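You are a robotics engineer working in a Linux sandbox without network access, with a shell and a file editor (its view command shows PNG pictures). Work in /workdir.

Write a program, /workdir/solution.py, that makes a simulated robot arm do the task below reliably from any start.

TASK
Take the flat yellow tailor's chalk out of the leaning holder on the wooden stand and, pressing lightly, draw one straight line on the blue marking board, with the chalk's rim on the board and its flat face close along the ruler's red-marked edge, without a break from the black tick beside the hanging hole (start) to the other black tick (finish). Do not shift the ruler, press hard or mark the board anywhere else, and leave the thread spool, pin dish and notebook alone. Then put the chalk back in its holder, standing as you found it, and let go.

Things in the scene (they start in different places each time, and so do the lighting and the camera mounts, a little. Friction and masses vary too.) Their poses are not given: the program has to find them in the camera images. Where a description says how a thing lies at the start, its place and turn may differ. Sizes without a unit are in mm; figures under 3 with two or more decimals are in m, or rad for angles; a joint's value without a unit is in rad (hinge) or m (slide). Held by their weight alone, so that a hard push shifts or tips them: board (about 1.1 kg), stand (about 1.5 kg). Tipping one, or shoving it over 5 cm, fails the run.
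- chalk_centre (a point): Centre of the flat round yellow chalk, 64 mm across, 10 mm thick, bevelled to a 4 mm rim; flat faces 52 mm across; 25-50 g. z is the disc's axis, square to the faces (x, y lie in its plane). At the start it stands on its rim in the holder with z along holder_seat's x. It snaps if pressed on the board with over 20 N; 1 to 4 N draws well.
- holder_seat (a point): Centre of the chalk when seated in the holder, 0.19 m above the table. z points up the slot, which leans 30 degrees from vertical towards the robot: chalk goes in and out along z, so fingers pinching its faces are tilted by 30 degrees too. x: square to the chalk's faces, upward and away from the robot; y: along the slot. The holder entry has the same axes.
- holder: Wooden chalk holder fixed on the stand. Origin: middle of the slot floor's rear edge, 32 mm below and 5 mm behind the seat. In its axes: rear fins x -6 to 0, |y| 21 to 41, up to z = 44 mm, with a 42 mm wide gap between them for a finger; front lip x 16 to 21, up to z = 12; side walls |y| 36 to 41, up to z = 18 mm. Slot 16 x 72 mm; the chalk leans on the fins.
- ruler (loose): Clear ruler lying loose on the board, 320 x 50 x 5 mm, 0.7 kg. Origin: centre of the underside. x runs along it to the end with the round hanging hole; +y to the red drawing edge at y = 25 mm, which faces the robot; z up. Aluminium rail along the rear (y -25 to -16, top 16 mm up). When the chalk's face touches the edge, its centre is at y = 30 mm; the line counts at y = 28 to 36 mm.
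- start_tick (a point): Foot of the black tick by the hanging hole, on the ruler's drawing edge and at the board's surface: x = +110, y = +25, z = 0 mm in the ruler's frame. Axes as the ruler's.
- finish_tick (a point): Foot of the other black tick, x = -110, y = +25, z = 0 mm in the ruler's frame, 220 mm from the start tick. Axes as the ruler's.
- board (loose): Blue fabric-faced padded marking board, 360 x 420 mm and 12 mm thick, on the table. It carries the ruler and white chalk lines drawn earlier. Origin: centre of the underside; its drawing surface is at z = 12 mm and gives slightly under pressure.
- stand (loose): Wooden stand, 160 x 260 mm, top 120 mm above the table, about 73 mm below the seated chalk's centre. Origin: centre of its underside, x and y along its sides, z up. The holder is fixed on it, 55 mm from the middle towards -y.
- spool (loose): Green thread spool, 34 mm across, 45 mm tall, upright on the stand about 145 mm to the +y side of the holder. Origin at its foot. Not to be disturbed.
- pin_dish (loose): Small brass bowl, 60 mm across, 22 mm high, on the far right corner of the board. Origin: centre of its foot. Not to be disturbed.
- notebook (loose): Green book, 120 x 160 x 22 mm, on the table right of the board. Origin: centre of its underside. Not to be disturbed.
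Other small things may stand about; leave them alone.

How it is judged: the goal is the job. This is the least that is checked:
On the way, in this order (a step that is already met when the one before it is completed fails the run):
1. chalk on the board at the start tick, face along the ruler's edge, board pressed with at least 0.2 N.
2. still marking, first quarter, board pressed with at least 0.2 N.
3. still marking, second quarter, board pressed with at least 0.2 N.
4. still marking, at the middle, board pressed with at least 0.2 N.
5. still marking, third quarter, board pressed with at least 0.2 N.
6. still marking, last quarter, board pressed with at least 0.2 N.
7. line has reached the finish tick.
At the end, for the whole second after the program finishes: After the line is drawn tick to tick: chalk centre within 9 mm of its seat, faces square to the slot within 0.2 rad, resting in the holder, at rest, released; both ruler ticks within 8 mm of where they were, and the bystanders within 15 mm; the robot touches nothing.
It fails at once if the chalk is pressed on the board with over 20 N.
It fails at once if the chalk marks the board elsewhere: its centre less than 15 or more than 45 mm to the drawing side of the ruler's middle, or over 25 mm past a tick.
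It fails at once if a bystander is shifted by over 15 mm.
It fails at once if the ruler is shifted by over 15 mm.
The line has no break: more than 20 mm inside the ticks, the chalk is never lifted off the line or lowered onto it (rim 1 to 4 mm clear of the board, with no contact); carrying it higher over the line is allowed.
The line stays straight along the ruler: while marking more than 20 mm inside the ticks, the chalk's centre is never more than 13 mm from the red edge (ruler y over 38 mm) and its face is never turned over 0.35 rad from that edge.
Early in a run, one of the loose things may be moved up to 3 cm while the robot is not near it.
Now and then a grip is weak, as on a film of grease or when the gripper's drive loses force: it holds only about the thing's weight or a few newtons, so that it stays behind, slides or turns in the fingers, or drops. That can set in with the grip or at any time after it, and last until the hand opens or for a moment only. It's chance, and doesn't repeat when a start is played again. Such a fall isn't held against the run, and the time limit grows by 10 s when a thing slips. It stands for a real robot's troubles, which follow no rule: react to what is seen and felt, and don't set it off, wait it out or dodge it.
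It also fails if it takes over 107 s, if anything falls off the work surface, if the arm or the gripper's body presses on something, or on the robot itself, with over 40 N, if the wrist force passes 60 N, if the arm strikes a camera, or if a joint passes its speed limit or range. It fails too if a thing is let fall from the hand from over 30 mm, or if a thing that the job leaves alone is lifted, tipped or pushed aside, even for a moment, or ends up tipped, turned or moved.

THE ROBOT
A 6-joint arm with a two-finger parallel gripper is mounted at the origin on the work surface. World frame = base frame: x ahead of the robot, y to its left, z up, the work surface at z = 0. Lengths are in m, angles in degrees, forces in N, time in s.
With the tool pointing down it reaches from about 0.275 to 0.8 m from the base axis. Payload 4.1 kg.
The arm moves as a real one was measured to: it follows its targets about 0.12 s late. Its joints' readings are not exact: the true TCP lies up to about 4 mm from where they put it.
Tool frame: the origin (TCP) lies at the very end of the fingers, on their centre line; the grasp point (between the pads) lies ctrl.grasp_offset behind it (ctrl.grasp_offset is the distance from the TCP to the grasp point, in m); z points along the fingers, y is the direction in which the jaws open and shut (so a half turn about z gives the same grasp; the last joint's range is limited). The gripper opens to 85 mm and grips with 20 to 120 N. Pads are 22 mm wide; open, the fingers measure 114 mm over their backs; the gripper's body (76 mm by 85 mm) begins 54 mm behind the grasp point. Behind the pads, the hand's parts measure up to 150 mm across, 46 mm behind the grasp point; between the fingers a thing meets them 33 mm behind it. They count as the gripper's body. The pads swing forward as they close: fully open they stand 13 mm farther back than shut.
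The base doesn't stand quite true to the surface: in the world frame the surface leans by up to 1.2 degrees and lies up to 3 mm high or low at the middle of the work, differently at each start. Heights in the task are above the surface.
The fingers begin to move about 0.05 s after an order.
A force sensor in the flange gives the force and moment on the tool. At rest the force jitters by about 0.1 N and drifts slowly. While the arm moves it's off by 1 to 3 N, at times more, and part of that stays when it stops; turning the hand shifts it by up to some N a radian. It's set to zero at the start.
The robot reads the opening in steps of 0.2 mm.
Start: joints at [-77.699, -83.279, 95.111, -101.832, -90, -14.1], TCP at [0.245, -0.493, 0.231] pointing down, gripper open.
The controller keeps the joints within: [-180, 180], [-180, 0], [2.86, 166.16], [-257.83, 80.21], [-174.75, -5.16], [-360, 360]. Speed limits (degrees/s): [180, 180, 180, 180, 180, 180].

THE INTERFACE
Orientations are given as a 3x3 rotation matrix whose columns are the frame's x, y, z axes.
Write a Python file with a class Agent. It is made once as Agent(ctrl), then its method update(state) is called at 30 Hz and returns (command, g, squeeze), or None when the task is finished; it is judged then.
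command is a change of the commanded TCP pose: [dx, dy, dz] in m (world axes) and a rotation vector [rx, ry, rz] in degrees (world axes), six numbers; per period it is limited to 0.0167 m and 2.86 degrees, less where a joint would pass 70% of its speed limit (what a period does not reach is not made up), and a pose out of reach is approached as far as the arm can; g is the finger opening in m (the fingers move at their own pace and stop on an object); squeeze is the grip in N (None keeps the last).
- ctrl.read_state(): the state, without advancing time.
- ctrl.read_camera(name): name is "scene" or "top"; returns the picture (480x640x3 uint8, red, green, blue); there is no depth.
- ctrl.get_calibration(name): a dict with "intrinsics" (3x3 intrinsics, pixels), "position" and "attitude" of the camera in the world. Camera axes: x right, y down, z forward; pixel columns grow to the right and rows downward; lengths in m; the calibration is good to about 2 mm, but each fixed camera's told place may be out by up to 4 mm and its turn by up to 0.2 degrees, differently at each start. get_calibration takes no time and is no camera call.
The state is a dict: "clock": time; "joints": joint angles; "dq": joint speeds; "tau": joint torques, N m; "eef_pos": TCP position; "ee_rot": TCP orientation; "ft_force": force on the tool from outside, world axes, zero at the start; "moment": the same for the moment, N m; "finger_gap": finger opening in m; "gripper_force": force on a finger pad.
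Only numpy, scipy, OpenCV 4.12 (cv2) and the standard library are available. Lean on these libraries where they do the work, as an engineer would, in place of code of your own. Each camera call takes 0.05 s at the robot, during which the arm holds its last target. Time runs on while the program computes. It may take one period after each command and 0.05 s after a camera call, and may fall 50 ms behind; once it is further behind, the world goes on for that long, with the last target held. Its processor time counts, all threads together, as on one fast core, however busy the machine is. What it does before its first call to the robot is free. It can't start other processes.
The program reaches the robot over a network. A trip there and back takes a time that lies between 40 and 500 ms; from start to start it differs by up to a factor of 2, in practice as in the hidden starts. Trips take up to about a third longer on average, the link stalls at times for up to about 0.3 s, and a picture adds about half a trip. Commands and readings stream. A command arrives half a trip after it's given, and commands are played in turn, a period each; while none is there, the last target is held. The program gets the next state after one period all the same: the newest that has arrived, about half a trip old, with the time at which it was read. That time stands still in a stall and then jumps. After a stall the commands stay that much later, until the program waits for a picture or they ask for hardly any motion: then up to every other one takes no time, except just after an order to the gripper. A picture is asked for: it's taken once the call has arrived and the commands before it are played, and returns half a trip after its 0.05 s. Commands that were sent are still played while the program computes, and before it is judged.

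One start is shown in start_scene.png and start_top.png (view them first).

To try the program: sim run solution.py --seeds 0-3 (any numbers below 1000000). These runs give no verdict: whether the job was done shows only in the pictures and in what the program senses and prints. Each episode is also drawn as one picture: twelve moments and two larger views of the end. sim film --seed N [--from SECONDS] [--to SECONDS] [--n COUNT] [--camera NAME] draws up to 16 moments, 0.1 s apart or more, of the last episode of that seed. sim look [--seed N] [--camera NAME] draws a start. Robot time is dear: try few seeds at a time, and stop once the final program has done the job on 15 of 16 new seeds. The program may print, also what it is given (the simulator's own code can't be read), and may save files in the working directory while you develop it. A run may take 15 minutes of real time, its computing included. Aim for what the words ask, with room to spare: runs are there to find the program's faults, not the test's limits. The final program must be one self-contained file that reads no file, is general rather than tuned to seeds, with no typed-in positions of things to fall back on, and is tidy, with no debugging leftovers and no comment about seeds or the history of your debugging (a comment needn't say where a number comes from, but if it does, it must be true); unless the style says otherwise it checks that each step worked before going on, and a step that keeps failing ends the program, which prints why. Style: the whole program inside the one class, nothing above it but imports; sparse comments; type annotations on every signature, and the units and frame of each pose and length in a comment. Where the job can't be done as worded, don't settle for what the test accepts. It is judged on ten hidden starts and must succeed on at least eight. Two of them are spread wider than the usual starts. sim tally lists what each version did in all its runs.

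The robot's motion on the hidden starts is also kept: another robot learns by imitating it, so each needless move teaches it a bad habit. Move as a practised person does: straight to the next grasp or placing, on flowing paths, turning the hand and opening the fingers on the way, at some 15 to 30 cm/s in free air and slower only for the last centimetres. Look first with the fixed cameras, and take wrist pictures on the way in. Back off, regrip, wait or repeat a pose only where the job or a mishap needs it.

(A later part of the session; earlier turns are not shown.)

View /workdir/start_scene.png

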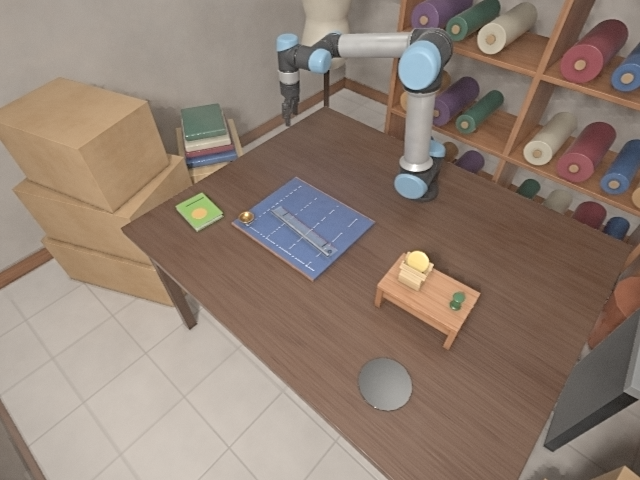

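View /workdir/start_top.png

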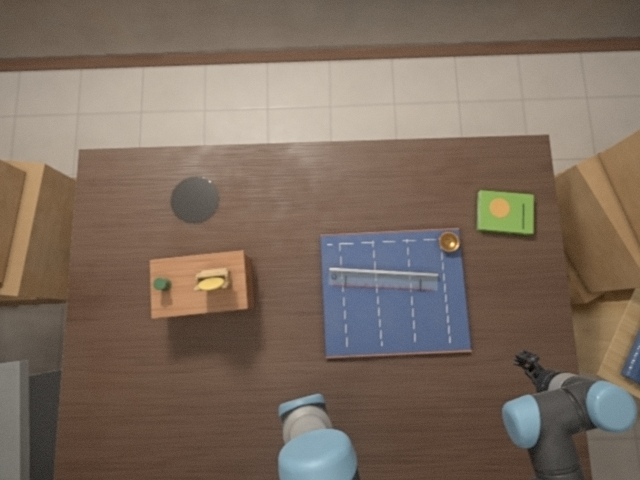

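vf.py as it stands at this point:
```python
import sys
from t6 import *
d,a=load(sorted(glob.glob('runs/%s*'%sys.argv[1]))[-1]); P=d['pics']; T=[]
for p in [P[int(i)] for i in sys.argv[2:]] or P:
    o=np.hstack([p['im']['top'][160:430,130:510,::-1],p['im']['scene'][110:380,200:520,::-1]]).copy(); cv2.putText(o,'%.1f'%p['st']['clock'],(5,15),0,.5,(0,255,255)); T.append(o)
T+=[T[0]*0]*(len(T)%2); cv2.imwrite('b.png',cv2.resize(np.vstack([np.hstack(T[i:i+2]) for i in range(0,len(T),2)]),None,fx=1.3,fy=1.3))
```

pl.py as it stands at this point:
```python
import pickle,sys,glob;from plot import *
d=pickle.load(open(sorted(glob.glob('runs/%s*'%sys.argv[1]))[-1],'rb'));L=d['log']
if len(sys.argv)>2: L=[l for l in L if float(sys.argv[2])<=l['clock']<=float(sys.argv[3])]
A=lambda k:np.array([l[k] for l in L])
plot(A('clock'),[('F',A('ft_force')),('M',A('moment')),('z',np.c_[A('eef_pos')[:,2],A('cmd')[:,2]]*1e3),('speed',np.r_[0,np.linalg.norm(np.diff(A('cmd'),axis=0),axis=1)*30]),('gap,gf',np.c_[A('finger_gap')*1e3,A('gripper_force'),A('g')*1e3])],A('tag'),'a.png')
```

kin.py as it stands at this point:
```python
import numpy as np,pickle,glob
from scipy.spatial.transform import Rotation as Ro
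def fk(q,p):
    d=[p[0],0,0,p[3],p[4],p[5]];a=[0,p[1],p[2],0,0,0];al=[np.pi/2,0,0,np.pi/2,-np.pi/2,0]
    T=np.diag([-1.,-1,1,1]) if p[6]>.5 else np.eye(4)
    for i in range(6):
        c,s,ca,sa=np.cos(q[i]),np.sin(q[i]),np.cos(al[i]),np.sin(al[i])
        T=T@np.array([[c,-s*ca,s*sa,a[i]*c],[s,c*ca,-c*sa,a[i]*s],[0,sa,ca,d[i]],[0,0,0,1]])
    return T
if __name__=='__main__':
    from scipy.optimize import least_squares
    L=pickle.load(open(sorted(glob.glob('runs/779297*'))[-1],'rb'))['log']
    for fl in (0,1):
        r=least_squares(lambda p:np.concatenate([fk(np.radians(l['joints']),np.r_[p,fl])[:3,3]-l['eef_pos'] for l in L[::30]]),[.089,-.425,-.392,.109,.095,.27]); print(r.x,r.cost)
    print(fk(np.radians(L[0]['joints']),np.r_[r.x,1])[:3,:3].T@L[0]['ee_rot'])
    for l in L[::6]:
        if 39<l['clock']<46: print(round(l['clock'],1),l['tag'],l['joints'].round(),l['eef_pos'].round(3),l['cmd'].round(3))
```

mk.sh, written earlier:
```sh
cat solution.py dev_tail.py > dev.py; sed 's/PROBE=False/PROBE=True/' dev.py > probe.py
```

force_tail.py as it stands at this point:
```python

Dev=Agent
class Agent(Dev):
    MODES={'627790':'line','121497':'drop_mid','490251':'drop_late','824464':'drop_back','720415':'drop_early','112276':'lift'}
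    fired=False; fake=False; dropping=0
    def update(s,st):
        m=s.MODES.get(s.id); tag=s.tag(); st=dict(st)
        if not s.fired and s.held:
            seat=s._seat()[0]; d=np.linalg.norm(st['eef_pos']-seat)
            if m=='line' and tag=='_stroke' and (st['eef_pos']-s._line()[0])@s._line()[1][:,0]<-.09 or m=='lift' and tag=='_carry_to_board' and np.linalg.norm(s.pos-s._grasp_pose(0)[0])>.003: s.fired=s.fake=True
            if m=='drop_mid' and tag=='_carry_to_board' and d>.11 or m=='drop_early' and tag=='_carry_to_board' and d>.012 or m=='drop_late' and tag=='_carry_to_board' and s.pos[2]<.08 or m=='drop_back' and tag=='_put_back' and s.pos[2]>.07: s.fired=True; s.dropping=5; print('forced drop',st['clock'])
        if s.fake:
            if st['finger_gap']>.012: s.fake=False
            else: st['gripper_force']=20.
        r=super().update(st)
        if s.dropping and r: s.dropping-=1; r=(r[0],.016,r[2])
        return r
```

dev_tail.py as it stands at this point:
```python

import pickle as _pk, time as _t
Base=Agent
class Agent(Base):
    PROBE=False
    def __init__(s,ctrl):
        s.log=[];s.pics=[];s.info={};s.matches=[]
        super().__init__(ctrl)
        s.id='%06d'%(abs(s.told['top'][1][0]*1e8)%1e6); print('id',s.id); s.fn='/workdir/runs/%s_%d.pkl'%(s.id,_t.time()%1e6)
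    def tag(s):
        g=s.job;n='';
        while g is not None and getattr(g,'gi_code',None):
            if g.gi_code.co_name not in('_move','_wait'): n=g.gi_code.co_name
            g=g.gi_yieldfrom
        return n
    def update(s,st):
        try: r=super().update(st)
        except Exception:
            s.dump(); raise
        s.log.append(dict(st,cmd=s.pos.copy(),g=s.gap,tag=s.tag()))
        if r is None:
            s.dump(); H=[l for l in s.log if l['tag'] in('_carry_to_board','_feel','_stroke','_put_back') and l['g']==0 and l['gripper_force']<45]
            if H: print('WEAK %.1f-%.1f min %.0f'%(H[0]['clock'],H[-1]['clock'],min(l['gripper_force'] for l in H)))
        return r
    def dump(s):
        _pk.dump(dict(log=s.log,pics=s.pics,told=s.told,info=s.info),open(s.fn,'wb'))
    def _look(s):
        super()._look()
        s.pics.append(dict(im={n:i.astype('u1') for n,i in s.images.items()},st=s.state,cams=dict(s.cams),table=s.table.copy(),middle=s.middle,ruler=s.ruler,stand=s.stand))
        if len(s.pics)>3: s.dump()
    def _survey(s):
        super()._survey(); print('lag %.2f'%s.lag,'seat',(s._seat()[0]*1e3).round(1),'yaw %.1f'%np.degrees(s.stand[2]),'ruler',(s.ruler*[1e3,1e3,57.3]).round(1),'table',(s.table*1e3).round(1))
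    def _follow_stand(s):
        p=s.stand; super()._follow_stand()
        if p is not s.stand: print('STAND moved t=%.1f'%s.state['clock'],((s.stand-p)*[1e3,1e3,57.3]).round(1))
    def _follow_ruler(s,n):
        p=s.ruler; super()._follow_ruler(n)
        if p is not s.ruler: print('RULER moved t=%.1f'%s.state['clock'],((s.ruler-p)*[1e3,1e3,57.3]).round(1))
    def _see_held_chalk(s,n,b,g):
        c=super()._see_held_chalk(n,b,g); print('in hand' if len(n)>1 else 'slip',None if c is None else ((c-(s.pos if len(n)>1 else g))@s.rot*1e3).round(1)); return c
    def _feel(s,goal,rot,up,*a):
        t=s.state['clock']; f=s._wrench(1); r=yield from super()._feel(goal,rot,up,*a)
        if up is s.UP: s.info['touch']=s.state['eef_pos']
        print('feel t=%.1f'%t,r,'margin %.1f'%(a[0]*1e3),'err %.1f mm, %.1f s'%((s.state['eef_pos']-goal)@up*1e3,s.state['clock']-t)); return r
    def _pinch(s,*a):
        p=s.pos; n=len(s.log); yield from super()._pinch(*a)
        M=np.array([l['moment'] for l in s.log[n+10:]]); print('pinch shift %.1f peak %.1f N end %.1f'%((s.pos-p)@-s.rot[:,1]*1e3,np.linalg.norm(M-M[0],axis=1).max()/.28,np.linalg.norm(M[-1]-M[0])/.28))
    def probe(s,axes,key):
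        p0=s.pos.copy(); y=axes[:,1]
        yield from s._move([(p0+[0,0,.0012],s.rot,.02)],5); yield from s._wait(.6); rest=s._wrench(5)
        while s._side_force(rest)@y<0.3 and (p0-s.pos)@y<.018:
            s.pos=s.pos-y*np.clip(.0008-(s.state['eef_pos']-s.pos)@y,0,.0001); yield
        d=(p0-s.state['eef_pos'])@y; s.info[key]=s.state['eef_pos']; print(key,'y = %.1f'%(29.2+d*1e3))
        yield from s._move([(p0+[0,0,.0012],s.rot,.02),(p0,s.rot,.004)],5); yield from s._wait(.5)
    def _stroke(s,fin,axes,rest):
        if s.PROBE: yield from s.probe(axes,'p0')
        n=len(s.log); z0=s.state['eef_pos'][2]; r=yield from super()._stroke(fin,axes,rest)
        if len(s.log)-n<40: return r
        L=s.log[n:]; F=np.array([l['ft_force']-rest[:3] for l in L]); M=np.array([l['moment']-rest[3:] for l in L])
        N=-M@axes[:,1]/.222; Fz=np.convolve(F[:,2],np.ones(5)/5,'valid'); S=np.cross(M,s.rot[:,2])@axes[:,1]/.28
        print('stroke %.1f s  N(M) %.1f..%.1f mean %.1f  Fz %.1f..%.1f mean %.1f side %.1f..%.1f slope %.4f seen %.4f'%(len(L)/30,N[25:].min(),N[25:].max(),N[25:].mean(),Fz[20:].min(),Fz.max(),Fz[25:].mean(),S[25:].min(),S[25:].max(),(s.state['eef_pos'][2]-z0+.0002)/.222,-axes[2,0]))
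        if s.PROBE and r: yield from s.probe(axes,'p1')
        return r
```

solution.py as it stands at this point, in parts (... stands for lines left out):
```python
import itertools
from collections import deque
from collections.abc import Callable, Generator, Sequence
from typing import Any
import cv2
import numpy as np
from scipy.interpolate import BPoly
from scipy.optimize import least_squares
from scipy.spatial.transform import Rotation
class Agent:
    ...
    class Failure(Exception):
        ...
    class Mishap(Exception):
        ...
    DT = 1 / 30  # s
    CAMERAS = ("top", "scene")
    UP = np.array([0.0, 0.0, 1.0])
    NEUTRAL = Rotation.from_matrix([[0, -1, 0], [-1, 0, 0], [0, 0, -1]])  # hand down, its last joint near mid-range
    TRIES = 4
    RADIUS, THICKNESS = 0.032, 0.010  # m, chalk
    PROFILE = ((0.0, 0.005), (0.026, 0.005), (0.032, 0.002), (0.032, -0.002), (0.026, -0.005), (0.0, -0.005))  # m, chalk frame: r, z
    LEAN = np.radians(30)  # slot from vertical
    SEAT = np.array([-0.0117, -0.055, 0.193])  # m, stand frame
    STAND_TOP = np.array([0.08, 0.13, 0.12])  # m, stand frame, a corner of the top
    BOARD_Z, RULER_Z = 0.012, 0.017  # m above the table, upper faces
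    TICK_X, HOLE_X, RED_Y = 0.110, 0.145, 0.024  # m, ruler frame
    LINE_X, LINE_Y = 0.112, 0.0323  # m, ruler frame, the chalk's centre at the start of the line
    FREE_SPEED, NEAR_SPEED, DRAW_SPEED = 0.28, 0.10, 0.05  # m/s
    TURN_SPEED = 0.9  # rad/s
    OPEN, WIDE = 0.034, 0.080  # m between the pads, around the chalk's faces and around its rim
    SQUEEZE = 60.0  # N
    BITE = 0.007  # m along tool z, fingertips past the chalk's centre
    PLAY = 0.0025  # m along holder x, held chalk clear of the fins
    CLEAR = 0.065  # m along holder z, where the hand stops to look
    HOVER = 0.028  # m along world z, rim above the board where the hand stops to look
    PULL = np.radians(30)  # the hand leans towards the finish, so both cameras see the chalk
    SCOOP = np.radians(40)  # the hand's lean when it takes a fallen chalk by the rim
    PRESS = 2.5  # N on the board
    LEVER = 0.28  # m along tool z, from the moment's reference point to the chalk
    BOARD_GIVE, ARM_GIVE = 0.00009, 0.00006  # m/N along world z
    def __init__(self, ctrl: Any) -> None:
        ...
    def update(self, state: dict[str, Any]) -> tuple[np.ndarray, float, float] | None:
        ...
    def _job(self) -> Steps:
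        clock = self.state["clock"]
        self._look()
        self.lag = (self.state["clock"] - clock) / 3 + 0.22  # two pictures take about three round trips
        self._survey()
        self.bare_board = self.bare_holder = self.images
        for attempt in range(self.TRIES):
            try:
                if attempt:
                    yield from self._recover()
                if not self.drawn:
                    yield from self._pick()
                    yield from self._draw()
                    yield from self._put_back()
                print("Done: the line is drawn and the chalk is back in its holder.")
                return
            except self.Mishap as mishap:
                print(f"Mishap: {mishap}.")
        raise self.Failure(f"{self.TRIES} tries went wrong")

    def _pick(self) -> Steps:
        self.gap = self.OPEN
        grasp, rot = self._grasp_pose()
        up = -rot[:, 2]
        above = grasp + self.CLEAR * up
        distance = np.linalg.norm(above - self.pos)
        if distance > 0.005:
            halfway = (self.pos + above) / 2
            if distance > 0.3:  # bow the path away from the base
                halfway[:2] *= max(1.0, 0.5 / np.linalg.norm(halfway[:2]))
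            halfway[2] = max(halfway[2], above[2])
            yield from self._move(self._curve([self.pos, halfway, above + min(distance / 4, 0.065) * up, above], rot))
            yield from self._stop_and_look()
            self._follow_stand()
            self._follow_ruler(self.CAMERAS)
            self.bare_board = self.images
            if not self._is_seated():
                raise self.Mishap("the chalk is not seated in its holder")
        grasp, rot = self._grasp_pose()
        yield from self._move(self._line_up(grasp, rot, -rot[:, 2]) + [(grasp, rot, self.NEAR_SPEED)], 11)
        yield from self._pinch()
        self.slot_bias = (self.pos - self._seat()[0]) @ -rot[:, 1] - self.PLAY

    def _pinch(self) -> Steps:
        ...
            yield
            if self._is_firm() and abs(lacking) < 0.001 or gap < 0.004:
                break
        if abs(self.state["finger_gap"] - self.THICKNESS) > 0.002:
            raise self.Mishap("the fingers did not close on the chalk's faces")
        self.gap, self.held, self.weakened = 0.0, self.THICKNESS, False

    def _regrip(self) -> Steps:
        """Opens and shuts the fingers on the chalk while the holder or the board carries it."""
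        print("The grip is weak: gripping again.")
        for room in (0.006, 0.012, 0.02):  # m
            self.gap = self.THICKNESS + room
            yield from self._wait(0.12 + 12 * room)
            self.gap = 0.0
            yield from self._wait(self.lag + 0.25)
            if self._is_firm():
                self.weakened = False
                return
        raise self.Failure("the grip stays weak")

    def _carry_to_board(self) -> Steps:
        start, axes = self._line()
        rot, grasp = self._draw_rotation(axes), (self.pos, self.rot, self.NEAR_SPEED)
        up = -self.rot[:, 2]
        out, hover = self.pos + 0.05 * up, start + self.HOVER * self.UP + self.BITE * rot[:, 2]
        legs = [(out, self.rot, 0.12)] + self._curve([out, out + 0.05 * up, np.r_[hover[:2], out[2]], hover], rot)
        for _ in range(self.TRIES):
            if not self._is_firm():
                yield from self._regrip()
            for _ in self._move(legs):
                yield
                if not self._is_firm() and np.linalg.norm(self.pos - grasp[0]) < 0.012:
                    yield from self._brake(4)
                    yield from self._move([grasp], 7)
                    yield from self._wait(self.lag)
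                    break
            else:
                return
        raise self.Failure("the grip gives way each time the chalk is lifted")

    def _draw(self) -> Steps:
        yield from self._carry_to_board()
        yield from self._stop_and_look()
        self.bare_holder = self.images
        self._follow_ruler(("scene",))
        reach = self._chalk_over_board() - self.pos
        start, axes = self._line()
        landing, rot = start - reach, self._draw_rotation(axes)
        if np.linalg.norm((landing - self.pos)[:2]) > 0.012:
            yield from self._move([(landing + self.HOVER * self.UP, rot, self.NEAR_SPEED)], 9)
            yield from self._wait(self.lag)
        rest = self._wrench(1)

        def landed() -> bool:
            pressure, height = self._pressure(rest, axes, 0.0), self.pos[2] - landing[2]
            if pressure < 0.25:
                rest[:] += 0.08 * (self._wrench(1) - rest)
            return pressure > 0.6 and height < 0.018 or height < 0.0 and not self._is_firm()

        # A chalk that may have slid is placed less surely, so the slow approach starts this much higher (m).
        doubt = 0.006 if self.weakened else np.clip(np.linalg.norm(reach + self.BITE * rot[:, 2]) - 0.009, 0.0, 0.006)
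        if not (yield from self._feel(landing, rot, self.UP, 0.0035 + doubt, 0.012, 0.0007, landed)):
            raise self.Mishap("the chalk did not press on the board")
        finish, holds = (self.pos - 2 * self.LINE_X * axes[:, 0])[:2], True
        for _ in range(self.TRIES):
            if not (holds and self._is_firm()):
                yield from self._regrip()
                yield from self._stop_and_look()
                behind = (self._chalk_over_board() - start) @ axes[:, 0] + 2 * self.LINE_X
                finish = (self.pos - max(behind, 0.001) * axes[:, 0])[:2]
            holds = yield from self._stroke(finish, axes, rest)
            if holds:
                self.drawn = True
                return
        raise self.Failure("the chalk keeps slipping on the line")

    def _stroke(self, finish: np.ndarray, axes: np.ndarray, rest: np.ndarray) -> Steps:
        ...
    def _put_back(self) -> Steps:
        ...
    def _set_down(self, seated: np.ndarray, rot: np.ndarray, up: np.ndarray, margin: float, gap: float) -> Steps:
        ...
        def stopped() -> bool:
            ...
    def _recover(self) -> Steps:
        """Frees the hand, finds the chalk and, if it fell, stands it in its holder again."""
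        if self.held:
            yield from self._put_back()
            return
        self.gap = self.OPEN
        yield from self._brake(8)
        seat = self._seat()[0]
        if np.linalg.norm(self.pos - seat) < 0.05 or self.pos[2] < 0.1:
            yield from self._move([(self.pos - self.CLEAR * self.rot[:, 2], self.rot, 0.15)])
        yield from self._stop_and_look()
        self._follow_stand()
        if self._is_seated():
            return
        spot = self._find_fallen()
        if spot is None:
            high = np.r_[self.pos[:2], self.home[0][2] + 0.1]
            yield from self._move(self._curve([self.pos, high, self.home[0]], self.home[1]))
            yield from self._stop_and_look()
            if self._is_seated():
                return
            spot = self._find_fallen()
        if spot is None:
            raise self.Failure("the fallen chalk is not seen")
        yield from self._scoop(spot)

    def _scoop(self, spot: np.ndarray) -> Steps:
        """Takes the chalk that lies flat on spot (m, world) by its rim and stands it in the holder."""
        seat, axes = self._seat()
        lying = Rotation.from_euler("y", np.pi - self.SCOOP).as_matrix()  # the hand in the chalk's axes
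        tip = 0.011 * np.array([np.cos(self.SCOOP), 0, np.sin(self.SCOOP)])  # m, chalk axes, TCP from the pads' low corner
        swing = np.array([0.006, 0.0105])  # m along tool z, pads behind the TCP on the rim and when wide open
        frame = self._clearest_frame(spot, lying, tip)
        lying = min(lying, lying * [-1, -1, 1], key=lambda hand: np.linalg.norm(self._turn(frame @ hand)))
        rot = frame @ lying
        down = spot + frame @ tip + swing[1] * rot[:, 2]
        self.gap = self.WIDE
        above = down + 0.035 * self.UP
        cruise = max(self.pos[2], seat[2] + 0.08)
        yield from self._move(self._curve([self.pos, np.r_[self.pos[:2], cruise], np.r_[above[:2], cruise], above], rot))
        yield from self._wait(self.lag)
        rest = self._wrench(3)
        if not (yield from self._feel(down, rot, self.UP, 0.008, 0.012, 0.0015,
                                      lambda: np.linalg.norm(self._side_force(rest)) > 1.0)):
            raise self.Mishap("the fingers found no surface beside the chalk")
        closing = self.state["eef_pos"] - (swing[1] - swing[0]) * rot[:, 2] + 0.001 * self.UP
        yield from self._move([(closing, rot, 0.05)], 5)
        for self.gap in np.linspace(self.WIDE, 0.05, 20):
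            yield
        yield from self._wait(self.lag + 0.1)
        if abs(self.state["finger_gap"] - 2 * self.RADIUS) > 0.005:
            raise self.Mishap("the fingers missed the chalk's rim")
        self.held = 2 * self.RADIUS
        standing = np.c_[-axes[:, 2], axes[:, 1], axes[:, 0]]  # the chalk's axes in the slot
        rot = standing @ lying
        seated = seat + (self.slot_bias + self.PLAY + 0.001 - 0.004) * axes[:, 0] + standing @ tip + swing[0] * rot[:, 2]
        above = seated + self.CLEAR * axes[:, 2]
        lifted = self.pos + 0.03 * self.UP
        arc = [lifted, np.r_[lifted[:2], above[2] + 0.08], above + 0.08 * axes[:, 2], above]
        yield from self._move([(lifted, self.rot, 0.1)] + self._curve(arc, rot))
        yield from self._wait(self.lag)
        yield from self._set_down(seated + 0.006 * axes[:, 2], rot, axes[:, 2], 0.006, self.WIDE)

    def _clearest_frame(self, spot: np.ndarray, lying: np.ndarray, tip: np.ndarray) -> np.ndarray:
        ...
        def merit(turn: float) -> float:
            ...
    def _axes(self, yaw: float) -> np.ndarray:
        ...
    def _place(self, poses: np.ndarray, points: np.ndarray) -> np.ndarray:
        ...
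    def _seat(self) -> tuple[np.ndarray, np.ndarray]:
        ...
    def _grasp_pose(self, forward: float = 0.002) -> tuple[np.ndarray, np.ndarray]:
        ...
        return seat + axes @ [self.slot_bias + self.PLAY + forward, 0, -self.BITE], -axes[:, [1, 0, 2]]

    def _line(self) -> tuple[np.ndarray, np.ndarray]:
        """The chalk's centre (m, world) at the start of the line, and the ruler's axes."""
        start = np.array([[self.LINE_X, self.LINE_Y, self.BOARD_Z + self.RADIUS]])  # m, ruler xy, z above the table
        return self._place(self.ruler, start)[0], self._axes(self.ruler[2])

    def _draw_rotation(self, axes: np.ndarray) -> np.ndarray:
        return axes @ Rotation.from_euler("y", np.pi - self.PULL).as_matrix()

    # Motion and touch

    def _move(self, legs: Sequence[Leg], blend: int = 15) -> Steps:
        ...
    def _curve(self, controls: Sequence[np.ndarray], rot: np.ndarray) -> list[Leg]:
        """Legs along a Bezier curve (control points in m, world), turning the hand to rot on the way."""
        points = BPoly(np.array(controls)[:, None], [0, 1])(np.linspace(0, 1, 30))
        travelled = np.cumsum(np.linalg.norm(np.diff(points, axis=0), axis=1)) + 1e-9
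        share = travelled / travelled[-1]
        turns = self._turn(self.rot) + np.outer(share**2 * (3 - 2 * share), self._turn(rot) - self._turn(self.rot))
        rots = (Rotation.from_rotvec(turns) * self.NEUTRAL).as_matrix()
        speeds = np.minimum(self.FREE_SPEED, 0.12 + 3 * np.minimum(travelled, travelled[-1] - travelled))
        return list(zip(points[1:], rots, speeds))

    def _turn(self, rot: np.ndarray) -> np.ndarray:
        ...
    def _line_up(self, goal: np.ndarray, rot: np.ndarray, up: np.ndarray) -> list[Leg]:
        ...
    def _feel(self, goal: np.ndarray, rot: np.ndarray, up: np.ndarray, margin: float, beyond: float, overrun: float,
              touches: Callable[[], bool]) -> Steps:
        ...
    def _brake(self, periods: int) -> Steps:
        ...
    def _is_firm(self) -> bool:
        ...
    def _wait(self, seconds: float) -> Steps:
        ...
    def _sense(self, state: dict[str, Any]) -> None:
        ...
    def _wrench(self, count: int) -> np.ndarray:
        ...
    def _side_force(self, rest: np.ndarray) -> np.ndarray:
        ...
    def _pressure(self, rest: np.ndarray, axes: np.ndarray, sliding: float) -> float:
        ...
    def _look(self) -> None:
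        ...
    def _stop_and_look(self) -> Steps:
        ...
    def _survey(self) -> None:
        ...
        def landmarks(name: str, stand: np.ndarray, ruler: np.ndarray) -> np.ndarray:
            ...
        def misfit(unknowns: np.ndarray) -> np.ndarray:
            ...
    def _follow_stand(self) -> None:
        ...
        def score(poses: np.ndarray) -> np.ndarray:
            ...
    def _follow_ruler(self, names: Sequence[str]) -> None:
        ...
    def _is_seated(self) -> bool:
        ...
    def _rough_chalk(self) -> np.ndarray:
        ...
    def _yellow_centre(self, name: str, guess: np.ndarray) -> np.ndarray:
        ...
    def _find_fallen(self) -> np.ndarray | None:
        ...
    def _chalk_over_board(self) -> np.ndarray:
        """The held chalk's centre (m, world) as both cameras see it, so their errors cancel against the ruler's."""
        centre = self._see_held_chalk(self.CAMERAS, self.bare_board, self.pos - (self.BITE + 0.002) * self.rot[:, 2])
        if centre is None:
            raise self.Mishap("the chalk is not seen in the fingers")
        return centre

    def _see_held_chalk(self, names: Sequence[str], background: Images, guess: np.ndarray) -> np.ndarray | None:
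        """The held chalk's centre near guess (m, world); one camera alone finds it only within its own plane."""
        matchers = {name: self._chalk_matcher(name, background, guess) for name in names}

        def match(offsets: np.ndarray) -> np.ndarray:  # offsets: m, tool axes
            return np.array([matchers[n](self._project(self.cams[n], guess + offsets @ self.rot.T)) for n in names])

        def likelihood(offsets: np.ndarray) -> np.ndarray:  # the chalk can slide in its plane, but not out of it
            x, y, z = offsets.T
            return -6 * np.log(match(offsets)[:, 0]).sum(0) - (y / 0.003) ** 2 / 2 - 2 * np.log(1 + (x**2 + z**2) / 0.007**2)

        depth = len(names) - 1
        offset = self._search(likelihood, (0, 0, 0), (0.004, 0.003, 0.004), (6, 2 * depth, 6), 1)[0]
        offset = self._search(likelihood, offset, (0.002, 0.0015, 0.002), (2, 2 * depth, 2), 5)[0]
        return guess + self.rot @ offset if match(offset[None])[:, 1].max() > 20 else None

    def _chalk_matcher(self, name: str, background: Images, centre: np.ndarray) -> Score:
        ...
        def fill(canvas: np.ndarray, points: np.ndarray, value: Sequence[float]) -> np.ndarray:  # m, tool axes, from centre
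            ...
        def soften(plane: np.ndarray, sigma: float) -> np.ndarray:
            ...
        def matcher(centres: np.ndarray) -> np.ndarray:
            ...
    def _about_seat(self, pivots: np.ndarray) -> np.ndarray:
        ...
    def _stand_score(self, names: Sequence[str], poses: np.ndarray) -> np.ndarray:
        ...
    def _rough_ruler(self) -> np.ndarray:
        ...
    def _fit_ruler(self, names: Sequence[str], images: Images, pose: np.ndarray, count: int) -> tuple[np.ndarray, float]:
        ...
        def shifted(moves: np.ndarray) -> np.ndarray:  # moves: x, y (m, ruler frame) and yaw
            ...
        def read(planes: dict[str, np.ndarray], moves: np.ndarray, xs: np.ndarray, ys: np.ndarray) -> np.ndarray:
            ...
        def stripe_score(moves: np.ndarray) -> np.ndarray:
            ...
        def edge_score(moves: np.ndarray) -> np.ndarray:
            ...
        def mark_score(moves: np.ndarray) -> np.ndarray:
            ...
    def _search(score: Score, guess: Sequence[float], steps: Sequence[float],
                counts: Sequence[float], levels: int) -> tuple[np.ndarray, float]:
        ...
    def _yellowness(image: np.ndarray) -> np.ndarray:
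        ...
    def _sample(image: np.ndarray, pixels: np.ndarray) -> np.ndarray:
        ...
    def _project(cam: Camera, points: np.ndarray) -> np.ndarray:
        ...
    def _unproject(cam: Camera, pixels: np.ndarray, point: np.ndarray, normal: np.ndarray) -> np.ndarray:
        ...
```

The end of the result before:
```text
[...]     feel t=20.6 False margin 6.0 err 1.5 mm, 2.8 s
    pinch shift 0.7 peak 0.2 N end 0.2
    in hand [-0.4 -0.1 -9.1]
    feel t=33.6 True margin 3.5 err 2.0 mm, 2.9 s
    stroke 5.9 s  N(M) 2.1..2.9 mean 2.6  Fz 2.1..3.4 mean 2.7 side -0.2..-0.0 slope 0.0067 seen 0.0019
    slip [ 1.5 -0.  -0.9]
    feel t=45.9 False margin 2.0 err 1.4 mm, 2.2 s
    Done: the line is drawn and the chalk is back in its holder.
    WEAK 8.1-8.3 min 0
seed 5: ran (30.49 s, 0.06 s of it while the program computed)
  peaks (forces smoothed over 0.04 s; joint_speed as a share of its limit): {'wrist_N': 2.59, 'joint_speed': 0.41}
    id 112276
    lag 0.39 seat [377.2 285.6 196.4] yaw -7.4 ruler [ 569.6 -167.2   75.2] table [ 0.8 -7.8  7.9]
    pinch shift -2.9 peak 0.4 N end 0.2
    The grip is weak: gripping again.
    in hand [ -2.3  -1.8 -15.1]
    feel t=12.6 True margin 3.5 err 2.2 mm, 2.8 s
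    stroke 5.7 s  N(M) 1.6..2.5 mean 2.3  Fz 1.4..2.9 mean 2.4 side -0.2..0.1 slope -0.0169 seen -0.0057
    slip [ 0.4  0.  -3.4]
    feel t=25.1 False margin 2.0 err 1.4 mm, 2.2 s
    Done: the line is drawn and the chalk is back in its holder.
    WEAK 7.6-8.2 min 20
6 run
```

```bash
cd /workdir; sim film --seed 4 --from 8 --to 30 --n 16; python3 vf.py 720415 2 3 4 7; cp b.png c.png;  python3 pl.py 720415 8 32
```

View /workdir/c.png

View /workdir/a.png

```text
picture: /workdir/pics/part_2_4.png
```

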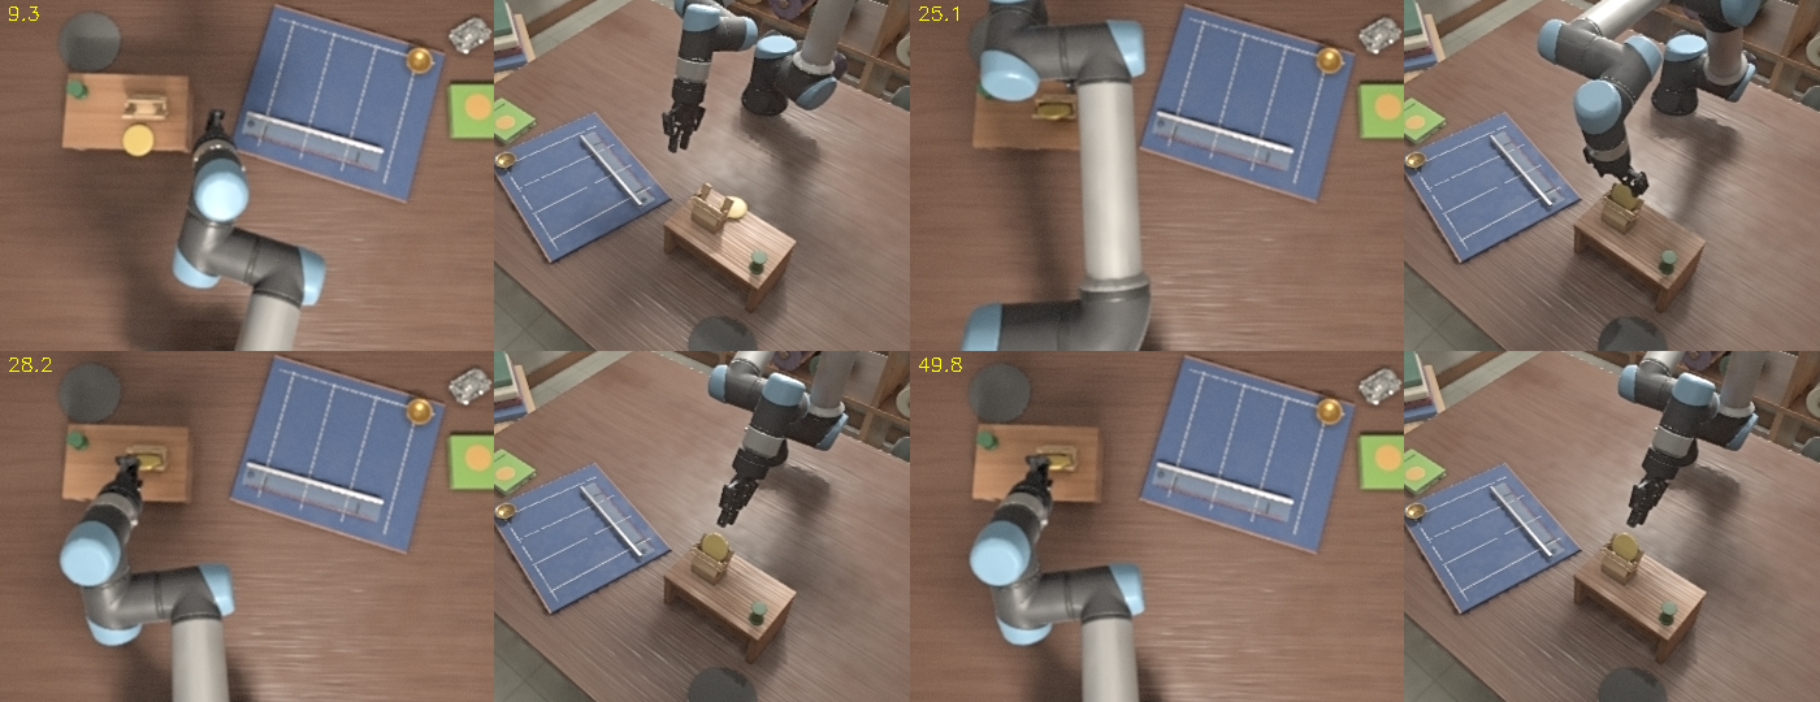

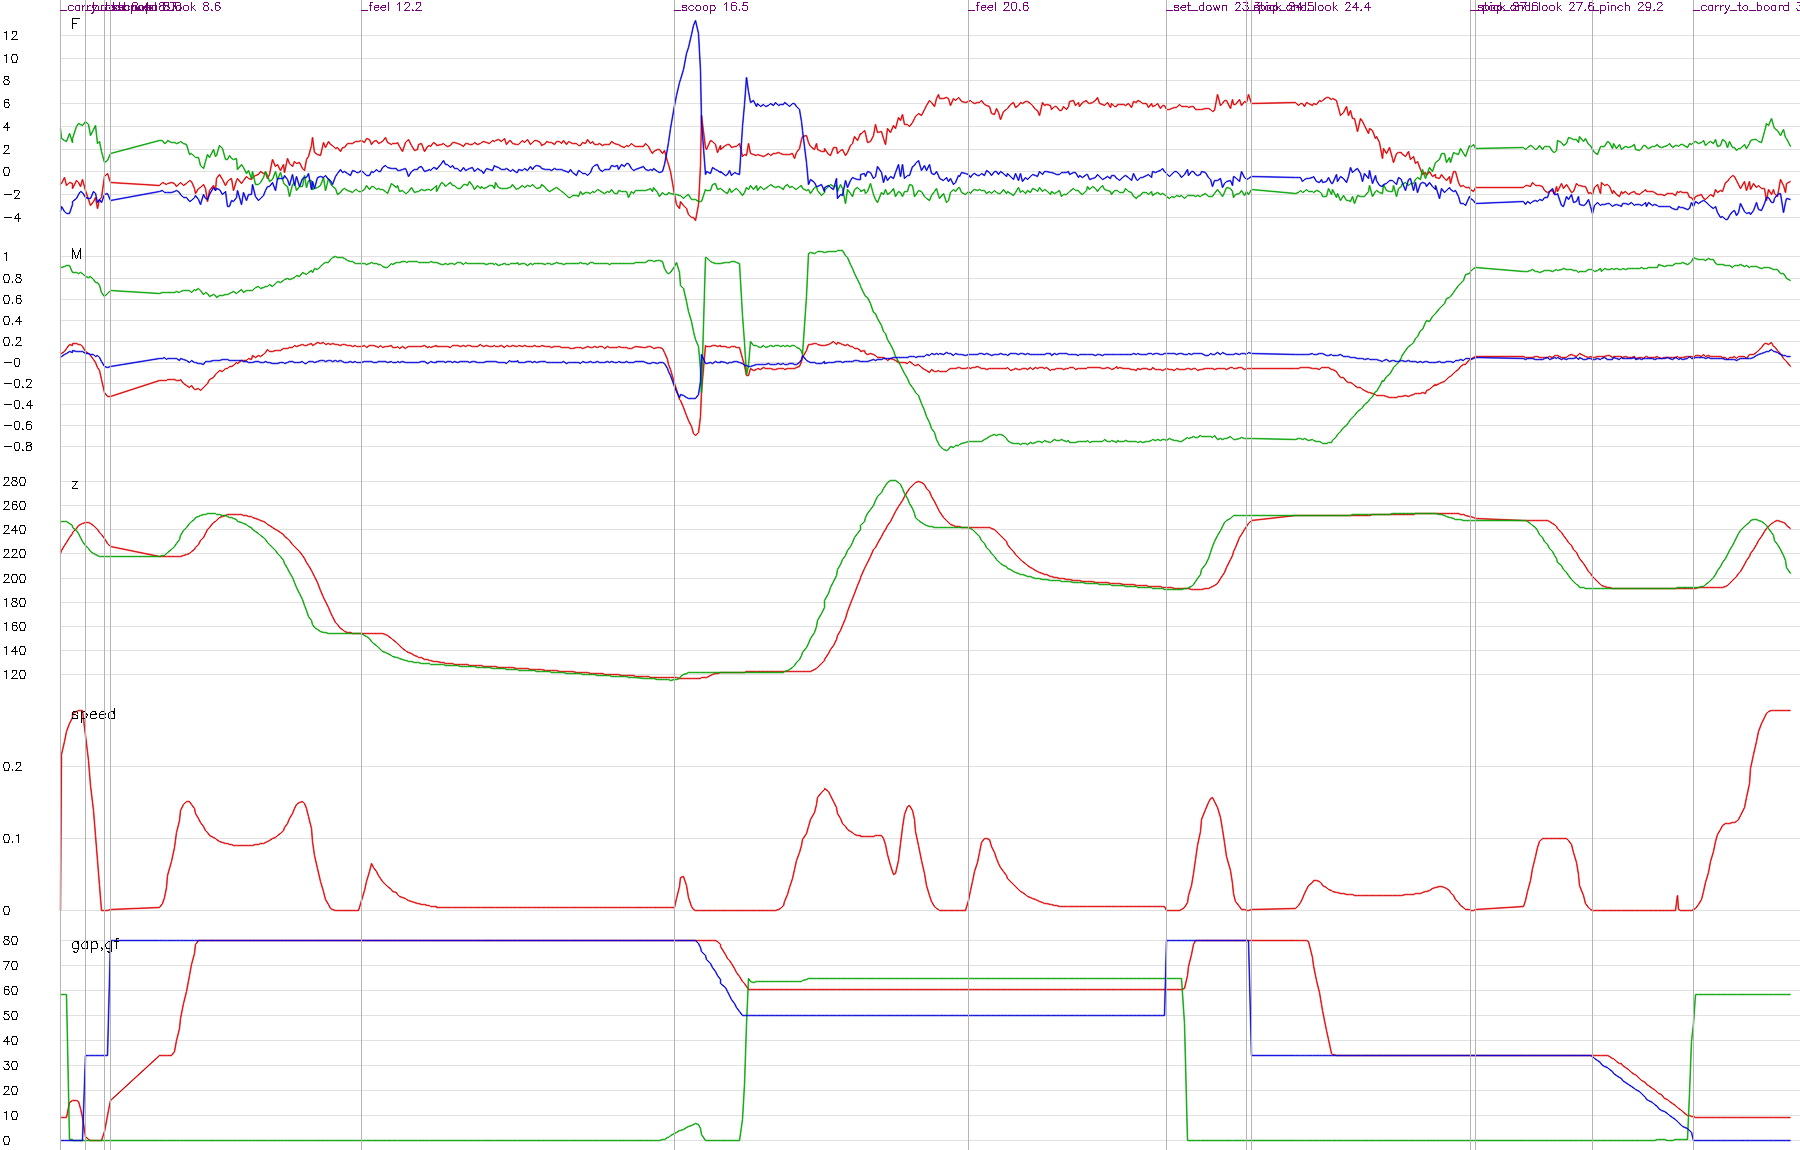

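```bash
cd /workdir; python3 - <<'E'
s=open('/workdir/solution.py').read()
def rep(a,b):
    global s
    assert s.count(a)==1,a
    s=s.replace(a,b)
def between(a,b,new):
    global s
    i=s.index(a); j=s.index(b,i); s=s[:i]+new+s[j:]
between('    def _regrip','    def _carry_to_board','''    def _regrip(self, shift: np.ndarray | float = 0.0) -> Steps:
        """Opens and shuts the fingers while holder or board carries the chalk; the hand moves by shift (m, world)."""
        print("The grip gave way: gripping again.")
        goal = self.pos + shift
        for room in (0.006, 0.012, 0.02):  # m
            self.gap = self.THICKNESS + room
            yield from self._move([(goal, self.rot, self.NEAR_SPEED)], 4 + round(400 * room))
            self.gap = 0.0
            yield from self._wait(self.lag + 0.25)
            if self._is_firm():
                self.weakened = False
                return
        raise self.Failure("the grip stays weak")

''')
rep("np.linalg.norm(self.pos - grasp[0]) < 0.012","np.linalg.norm(self.pos - grasp[0]) < 0.018")
between('    def _draw(self)','        finish, holds =','''    def _land(self) -> Steps:
        """Sets the chalk on the board at the start tick; returns the wrench that was felt in free air."""
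        hover = self.pos, self.rot, self.NEAR_SPEED
        for attempt in range(self.TRIES):
            yield from self._stop_and_look()
            if not attempt:
                self.bare_holder = self.images
                self._follow_ruler(("scene",))
            start, axes = self._line()
            chalk, rot = self._chalk_over_board(), self._draw_rotation(axes)
            landing = self.pos + start - chalk
            slid = self.rot @ ((chalk - self._in_hand()) @ self.rot * [1, 0, 1])
            if np.linalg.norm(slid) > 0.013 or chalk[2] - start[2] < 0.01:
                lowered = self.pos - max(chalk[2] - start[2] - 0.008, 0.0) * self.UP
                yield from self._move([(lowered, self.rot, 0.03)], 7)
                yield from self._regrip(slid)
                yield from self._move([hover], 9)
                continue
            if np.linalg.norm((landing - self.pos)[:2]) > 0.012:
                hover = landing + self.HOVER * self.UP, rot, self.NEAR_SPEED
                yield from self._move([hover], 9)
                yield from self._wait(self.lag)
            rest, firm = self._wrench(1), self._is_firm()

            def stopped() -> bool:
                pressure, height = self._pressure(rest, axes, 0.0), self.pos[2] - landing[2]
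                if pressure < 0.25:
                    rest[:] += 0.08 * (self._wrench(1) - rest)
                return pressure > 0.6 and height < 0.018 or not self._is_firm() and (firm or height < 0.0)

            # A chalk that may have slid is placed less surely, so the slow approach starts this much higher (m).
            doubt = 0.005 if self.weakened else max(np.linalg.norm(slid) - 0.007, 0.0)
            if not (yield from self._feel(landing, rot, self.UP, 0.0035 + doubt, 0.012, 0.0007, stopped)):
                raise self.Mishap("the chalk did not press on the board")
            if self._is_firm() or self.pos[2] - landing[2] < 0.004:
                return rest
        raise self.Failure("the chalk keeps sliding in the fingers")

    def _draw(self) -> Steps:
        rest = yield from self._land()
        start, axes = self._line()
''')
rep('''                    yield from self._draw()
''','''                    yield from self._carry_to_board()
                    yield from self._draw()
''')
rep("self.bare_board, self.pos - (self.BITE + 0.002) * self.rot[:, 2])","self.bare_board, self._in_hand())")
rep('''    def _draw_rotation(''','''    def _in_hand(self) -> np.ndarray:
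        """Where the cameras should see the held chalk's centre (m, world)."""
        return self.pos - (self.BITE + 0.003) * self.rot[:, 2]

    def _draw_rotation(''')
rep("(6, 2 * depth, 6), 1)","(7, 2 * depth, 7), 1)")
rep('''        if not (yield from self._feel(down, rot, self.UP, 0.008, 0.012, 0.0015,
                                      lambda: np.linalg.norm(self._side_force(rest)) > 1.0)):
''','''
        def touches() -> bool:
            pushed = np.linalg.norm(self._side_force(rest)) > 1.0 or self.state["gripper_force"] > 0.5
            return pushed and self.pos[2] < down[2] + 0.025

        if not (yield from self._feel(down, rot, self.UP, 0.006, 0.016, 0.0018, touches)):
''')
rep("np.linspace(self.WIDE, 0.05, 20)","np.linspace(self.WIDE, 0.045, 22)")
rep('''2 * self.RADIUS) > 0.005:
            raise self.Mishap("the fingers missed the chalk's rim")
        self.held = 2 * self.RADIUS
''','''2 * self.RADIUS) > 0.009:
            raise self.Mishap("the fingers missed the chalk's rim")
        self.held = self.state["finger_gap"]
''')
rep('''        self.gap = self.OPEN
        yield from self._brake(8)''','''        self.gap = self.WIDE if self.gap > self.OPEN else self.OPEN
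        yield from self._brake(8)''')
open('/workdir/solution.py','w').write(s)
E
cat > t13.py <<'E'
import numpy as np,itertools
from solution import Agent
from kin import fk,Ro
p=[.163,-.425,-.392,.134,.1,.2734,1]; Z=np.array([[0,1,0],[-1,0,0],[0,0,1.]])
def F(q): T=fk(q,p); return T[:3,3],T[:3,:3]@Z
def ik(q,pos,rot):
    for _ in range(2):
        a,R=F(q); J=np.zeros((6,6))
        for i in range(6):
            b,S=F(q+1e-5*np.eye(6)[i]); W=S@R.T; J[:,i]=np.r_[b-a,W[2,1],W[0,2],W[1,0]]/1e-5
        W=rot@R.T; q=q+np.linalg.solve(J,np.r_[pos-a,(W-W.T)[[2,0,1],[1,2,0]]/2])
    return q
q0=np.radians([-77.699,-83.279,95.111,-101.832,-90,-14.1])
class C:
    def get_calibration(s,n): return dict(intrinsics=0,position=0,attitude=0)
    def read_state(s): a,R=F(q0); return dict(eef_pos=a,ee_rot=R,gripper_force=60)
class Stop(Exception): pass
class A(Agent):
    def _stop_and_look(s): raise Stop; yield
for (sx,sy,yaw),(rx,ry,ra) in itertools.product([(.32,.12,20),(.32,.12,-20),(.34,.42,0),(.66,.12,0),(.62,.42,-20)],[(.37,-.2,110),(.38,-.25,35),(.68,-.28,40),(.68,-.1,110)]):
    a=A(C()); a.stand=a._about_seat(np.array([[sx,sy,np.radians(yaw)]]))[0]; a.ruler=np.array([rx,ry,np.radians(ra)])
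    def run(g):
        try: yield from g
        except Stop: pass
    def job():
        yield from run(a._pick()); yield from a._move([(*a._grasp_pose(),.1)]); yield from a._carry_to_board()
        yield from a._move([(a.pos-.224*a._line()[1][:,0]-[0,0,.028],a.rot,.2)]); yield from run(a._put_back())
    Q=[q0];st=0;last=(a.pos,a.rot);tr=0
    for _ in job():
        Q.append(ik(Q[-1],a.pos,a.rot)); st=max(st,np.linalg.norm(a.pos-last[0])); tr=max(tr,Ro.from_matrix(a.rot@last[1].T).magnitude()); last=(a.pos,a.rot)
    Q=np.degrees(Q); print((sx,sy,yaw),(rx,ry,ra),'speed',(np.abs(np.diff(Q,axis=0)).max()*30).round(),round(st,4),round(np.degrees(tr),2),Q.min(0).round().astype(int),Q.max(0).round().astype(int))
E
python3 t13.py
```

```text
(0.32, 0.12, 20) (0.37, -0.2, 110) speed 93.0 0.0093 1.69 [ -78 -151   95 -124  -90  -14] [-18 -64 147 -80 -63  56]
(0.32, 0.12, 20) (0.38, -0.25, 35) speed 118.0 0.0093 1.7 [ -86 -155   95 -138  -90  -14] [-18 -83 147 -65 -60  92]
(0.32, 0.12, 20) (0.68, -0.28, 40) speed 77.0 0.0093 1.68 [ -78 -150   86 -132  -90  -14] [-18 -53 147 -84 -60 109]
(0.32, 0.12, 20) (0.68, -0.1, 110) speed 77.0 0.0093 1.38 [ -78 -150   54 -124  -90  -14] [-18 -39 147 -77 -63  56]
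(0.32, 0.12, -20) (0.37, -0.2, 110) speed 154.0 0.0093 1.71 [ -78 -144   95 -137 -106  -14] [ 13 -64 144 -87 -72 119]
(0.32, 0.12, -20) (0.38, -0.25, 35) speed 173.0 0.0093 1.62 [ -86 -156   95 -138 -106  -14] [ 13 -83 144 -81 -60 119]
(0.32, 0.12, -20) (0.68, -0.28, 40) speed 105.0 0.0093 1.17 [ -78 -142   86 -137 -106  -14] [  13  -53  144 -102  -60  119]
(0.32, 0.12, -20) (0.68, -0.1, 110) speed 105.0 0.0093 1.71 [ -78 -142   54 -137 -106  -14] [ 13 -39 144 -78 -68 119]
(0.34, 0.42, 0) (0.37, -0.2, 110) speed 109.0 0.0093 1.16 [ -78 -131   95 -142 -113  -14] [ 50 -64 134 -85 -70 136]
(0.34, 0.42, 0) (0.38, -0.25, 35) speed 139.0 0.0093 1.3 [ -86 -153   95 -142 -113  -14] [ 50 -83 138 -75 -60 136]
(0.34, 0.42, 0) (0.68, -0.28, 40) speed 70.0 0.0093 1.02 [ -78 -124   86 -142 -113  -14] [  50  -53  130 -101  -60  136]
(0.34, 0.42, 0) (0.68, -0.1, 110) speed 70.0 0.0093 1.18 [ -78 -124   54 -142 -113  -14] [ 50 -39 129 -77 -68 136]
(0.66, 0.12, 0) (0.37, -0.2, 110) speed 66.0 0.0093 1.4 [ -78 -104   95 -151  -90  -14] [ -2 -64 128 -85 -71  89]
(0.66, 0.12, 0) (0.38, -0.25, 35) speed 54.0 0.0093 1.7 [ -86 -114   95 -151  -90  -14] [  -2  -76  137 -102  -60   92]
(0.66, 0.12, 0) (0.68, -0.28, 40) speed 52.0 0.0093 1.7 [ -78 -102   85 -151  -90  -14] [  -2  -53  116 -102  -60  109]
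(0.66, 0.12, 0) (0.68, -0.1, 110) speed 63.0 0.0093 1.71 [ -78 -102   54 -151  -90  -14] [ -2 -39 116 -78 -68  89]
(0.62, 0.42, -20) (0.37, -0.2, 110) speed 85.0 0.0093 1.29 [ -78 -108   80 -131 -114  -14] [ 34 -61 128 -85 -71 140]
(0.62, 0.42, -20) (0.38, -0.25, 35) speed 74.0 0.0093 1.02 [ -86 -125   80 -138 -114  -14] [  34  -61  137 -100  -60  140]
(0.62, 0.42, -20) (0.68, -0.28, 40) speed 63.0 0.0093 0.94 [ -78 -108   80 -135 -114  -14] [  34  -53  119 -102  -60  140]
(0.62, 0.42, -20) (0.68, -0.1, 110) speed 76.0 0.0093 1.7 [ -78 -108   54 -131 -114  -14] [ 34 -39 119 -77 -68 140]
```

```bash
cd /workdir; python3 - <<'E'
s=open('/workdir/solution.py').read()
a='''        return list(zip(points[1:], rots, speeds))
'''
assert a in s
s=s.replace(a,'''        wrists = np.linalg.norm((points[1:] - self.LEVER * rots[:, :, 2])[:, :2], axis=1)  # m from the base axis
        speeds = np.minimum(speeds, np.maximum(2 * (wrists - 0.12), 0.08))  # the first joint turns fast near it
'''+a)
open('/workdir/solution.py','w').write(s)
E
python3 t13.py | cut -c1-60 | head -12
sed -i "s/MODES=.*/MODES={'490251':'drop_late','627790':'drop_feel','121497':'drop_back2'}/; s/or m=='drop_back' and/or m=='drop_feel' and tag=='_feel' and s.pos[2]<.058 or m=='drop_back2' and tag=='_put_back' and s.pos[2]>.042 or m=='drop_back' and/" force_tail.py
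sed -i "s/'_carry_to_board','_feel'/'_carry_to_board','_land','_feel'/" dev_tail.py
sh mk.sh; cat dev.py force_tail.py > force.py; sim run force.py --seeds 0-2 | grep -v -e 'drawn,' -e printed
```

```text
(0.32, 0.12, 20) (0.37, -0.2, 110) speed 70.0 0.0093 1.67 [ 
(0.32, 0.12, 20) (0.38, -0.25, 35) speed 46.0 0.0093 1.7 [ -
(0.32, 0.12, 20) (0.68, -0.28, 40) speed 53.0 0.0093 1.68 [ 
(0.32, 0.12, 20) (0.68, -0.1, 110) speed 71.0 0.0093 1.38 [ 
(0.32, 0.12, -20) (0.37, -0.2, 110) speed 92.0 0.0093 1.71 [
(0.32, 0.12, -20) (0.38, -0.25, 35) speed 72.0 0.0093 1.62 [
(0.32, 0.12, -20) (0.68, -0.28, 40) speed 67.0 0.0093 1.16 [
(0.32, 0.12, -20) (0.68, -0.1, 110) speed 67.0 0.0093 1.71 [
(0.34, 0.42, 0) (0.37, -0.2, 110) speed 105.0 0.0093 1.14 [ 
(0.34, 0.42, 0) (0.38, -0.25, 35) speed 81.0 0.0093 1.3 [ -8
(0.34, 0.42, 0) (0.68, -0.28, 40) speed 70.0 0.0093 1.02 [ -
(0.34, 0.42, 0) (0.68, -0.1, 110) speed 70.0 0.0093 1.18 [ -
seed 0: ran (32.62 s, 0.44 s of it while the program computed)
  peaks (forces smoothed over 0.04 s; joint_speed as a share of its limit): {'wrist_N': 22.26, 'joint_speed': 0.41}
    id 627790
    lag 0.41 seat [505.8 198.2 196.6] yaw -14.5 ruler [ 498.5 -210.3   88.9] table [ 1.4  1.2 10.5]
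    pinch shift 0.3 peak 0.4 N end 0.3
    in hand [  0.4   1.1 -10.3]
    forced drop 10.6333
    feel t=10.3 True margin 3.5 err 22.9 mm, 0.6 s
    in hand [10.9  0.2 -3.4]
    The grip gave way: gripping again.
    in hand [-0.5  1.2 -9.9]
    feel t=14.1 True margin 3.5 err 1.9 mm, 3.1 s
    stroke 5.9 s  N(M) 2.4..3.1 mean 2.8  Fz 2.3..3.7 mean 2.9 side -0.1..0.1 slope -0.0117 seen -0.0105
    slip [ 1.5 -0.  -1.5]
    feel t=26.8 False margin 2.0 err 2.1 mm, 2.5 s
    Done: the line is drawn and the chalk is back in its holder.
    WEAK 10.9-10.9 min 0
seed 1: ran (33.56 s, 0.28 s of it while the program computed)
  peaks (forces smoothed over 0.04 s; joint_speed as a share of its limit): {'wrist_N': 2.93, 'joint_speed': 0.34}
    id 121497
    lag 0.43 seat [457.6 259.1 194.2] yaw 1.2 ruler [ 635.2 -137.5   68.1] table [ 0.3 -3.6  2.9]
    pinch shift -0.6 peak 0.3 N end 0.0
    in hand [ -1.1   0.6 -11.2]
    feel t=11.0 True margin 3.5 err 0.8 mm, 4.0 s
    stroke 5.9 s  N(M) 2.2..2.5 mean 2.3  Fz 1.5..2.8 mean 2.0 side -0.1..0.0 slope 0.0076 seen -0.0014
    forced drop 21.0833
    slip [12.2 -0.  15.4]
    feel t=25.1 True margin 17.2 err 3.9 mm, 5.0 s
    Done: the line is drawn and the chalk is back in its holder.
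    WEAK 21.4-30.1 min 0
seed 2: ran (35.45 s, 0.41 s of it while the program computed)
  peaks (forces smoothed over 0.04 s; joint_speed as a share of its limit): {'wrist_N': 14.62, 'joint_speed': 0.34}
    id 490251
    lag 0.45 seat [556.7 352.7 197.3] yaw -10.3 ruler [ 571.1 -187.3   73. ] table [ 0.7 -1.  13.6]
    pinch shift -2.2 peak 0.2 N end 0.1
    forced drop 11.6667
    in hand [14.  -2.8 12.8]
    The grip gave way: gripping again.
    in hand [ 0.1 -2.2 -9.9]
    feel t=16.8 True margin 3.5 err 3.8 mm, 2.4 s
    stroke 5.9 s  N(M) 1.8..2.4 mean 2.3  Fz 1.5..3.5 mean 2.4 side -0.1..0.0 slope -0.0139 seen -0.0127
    slip [2.9 0.  0.6]
    feel t=29.3 False margin 2.0 err 2.3 mm, 2.6 s
    Done: the line is drawn and the chalk is back in its holder.
    WEAK 8.2-12.1 min 0
3 run
```

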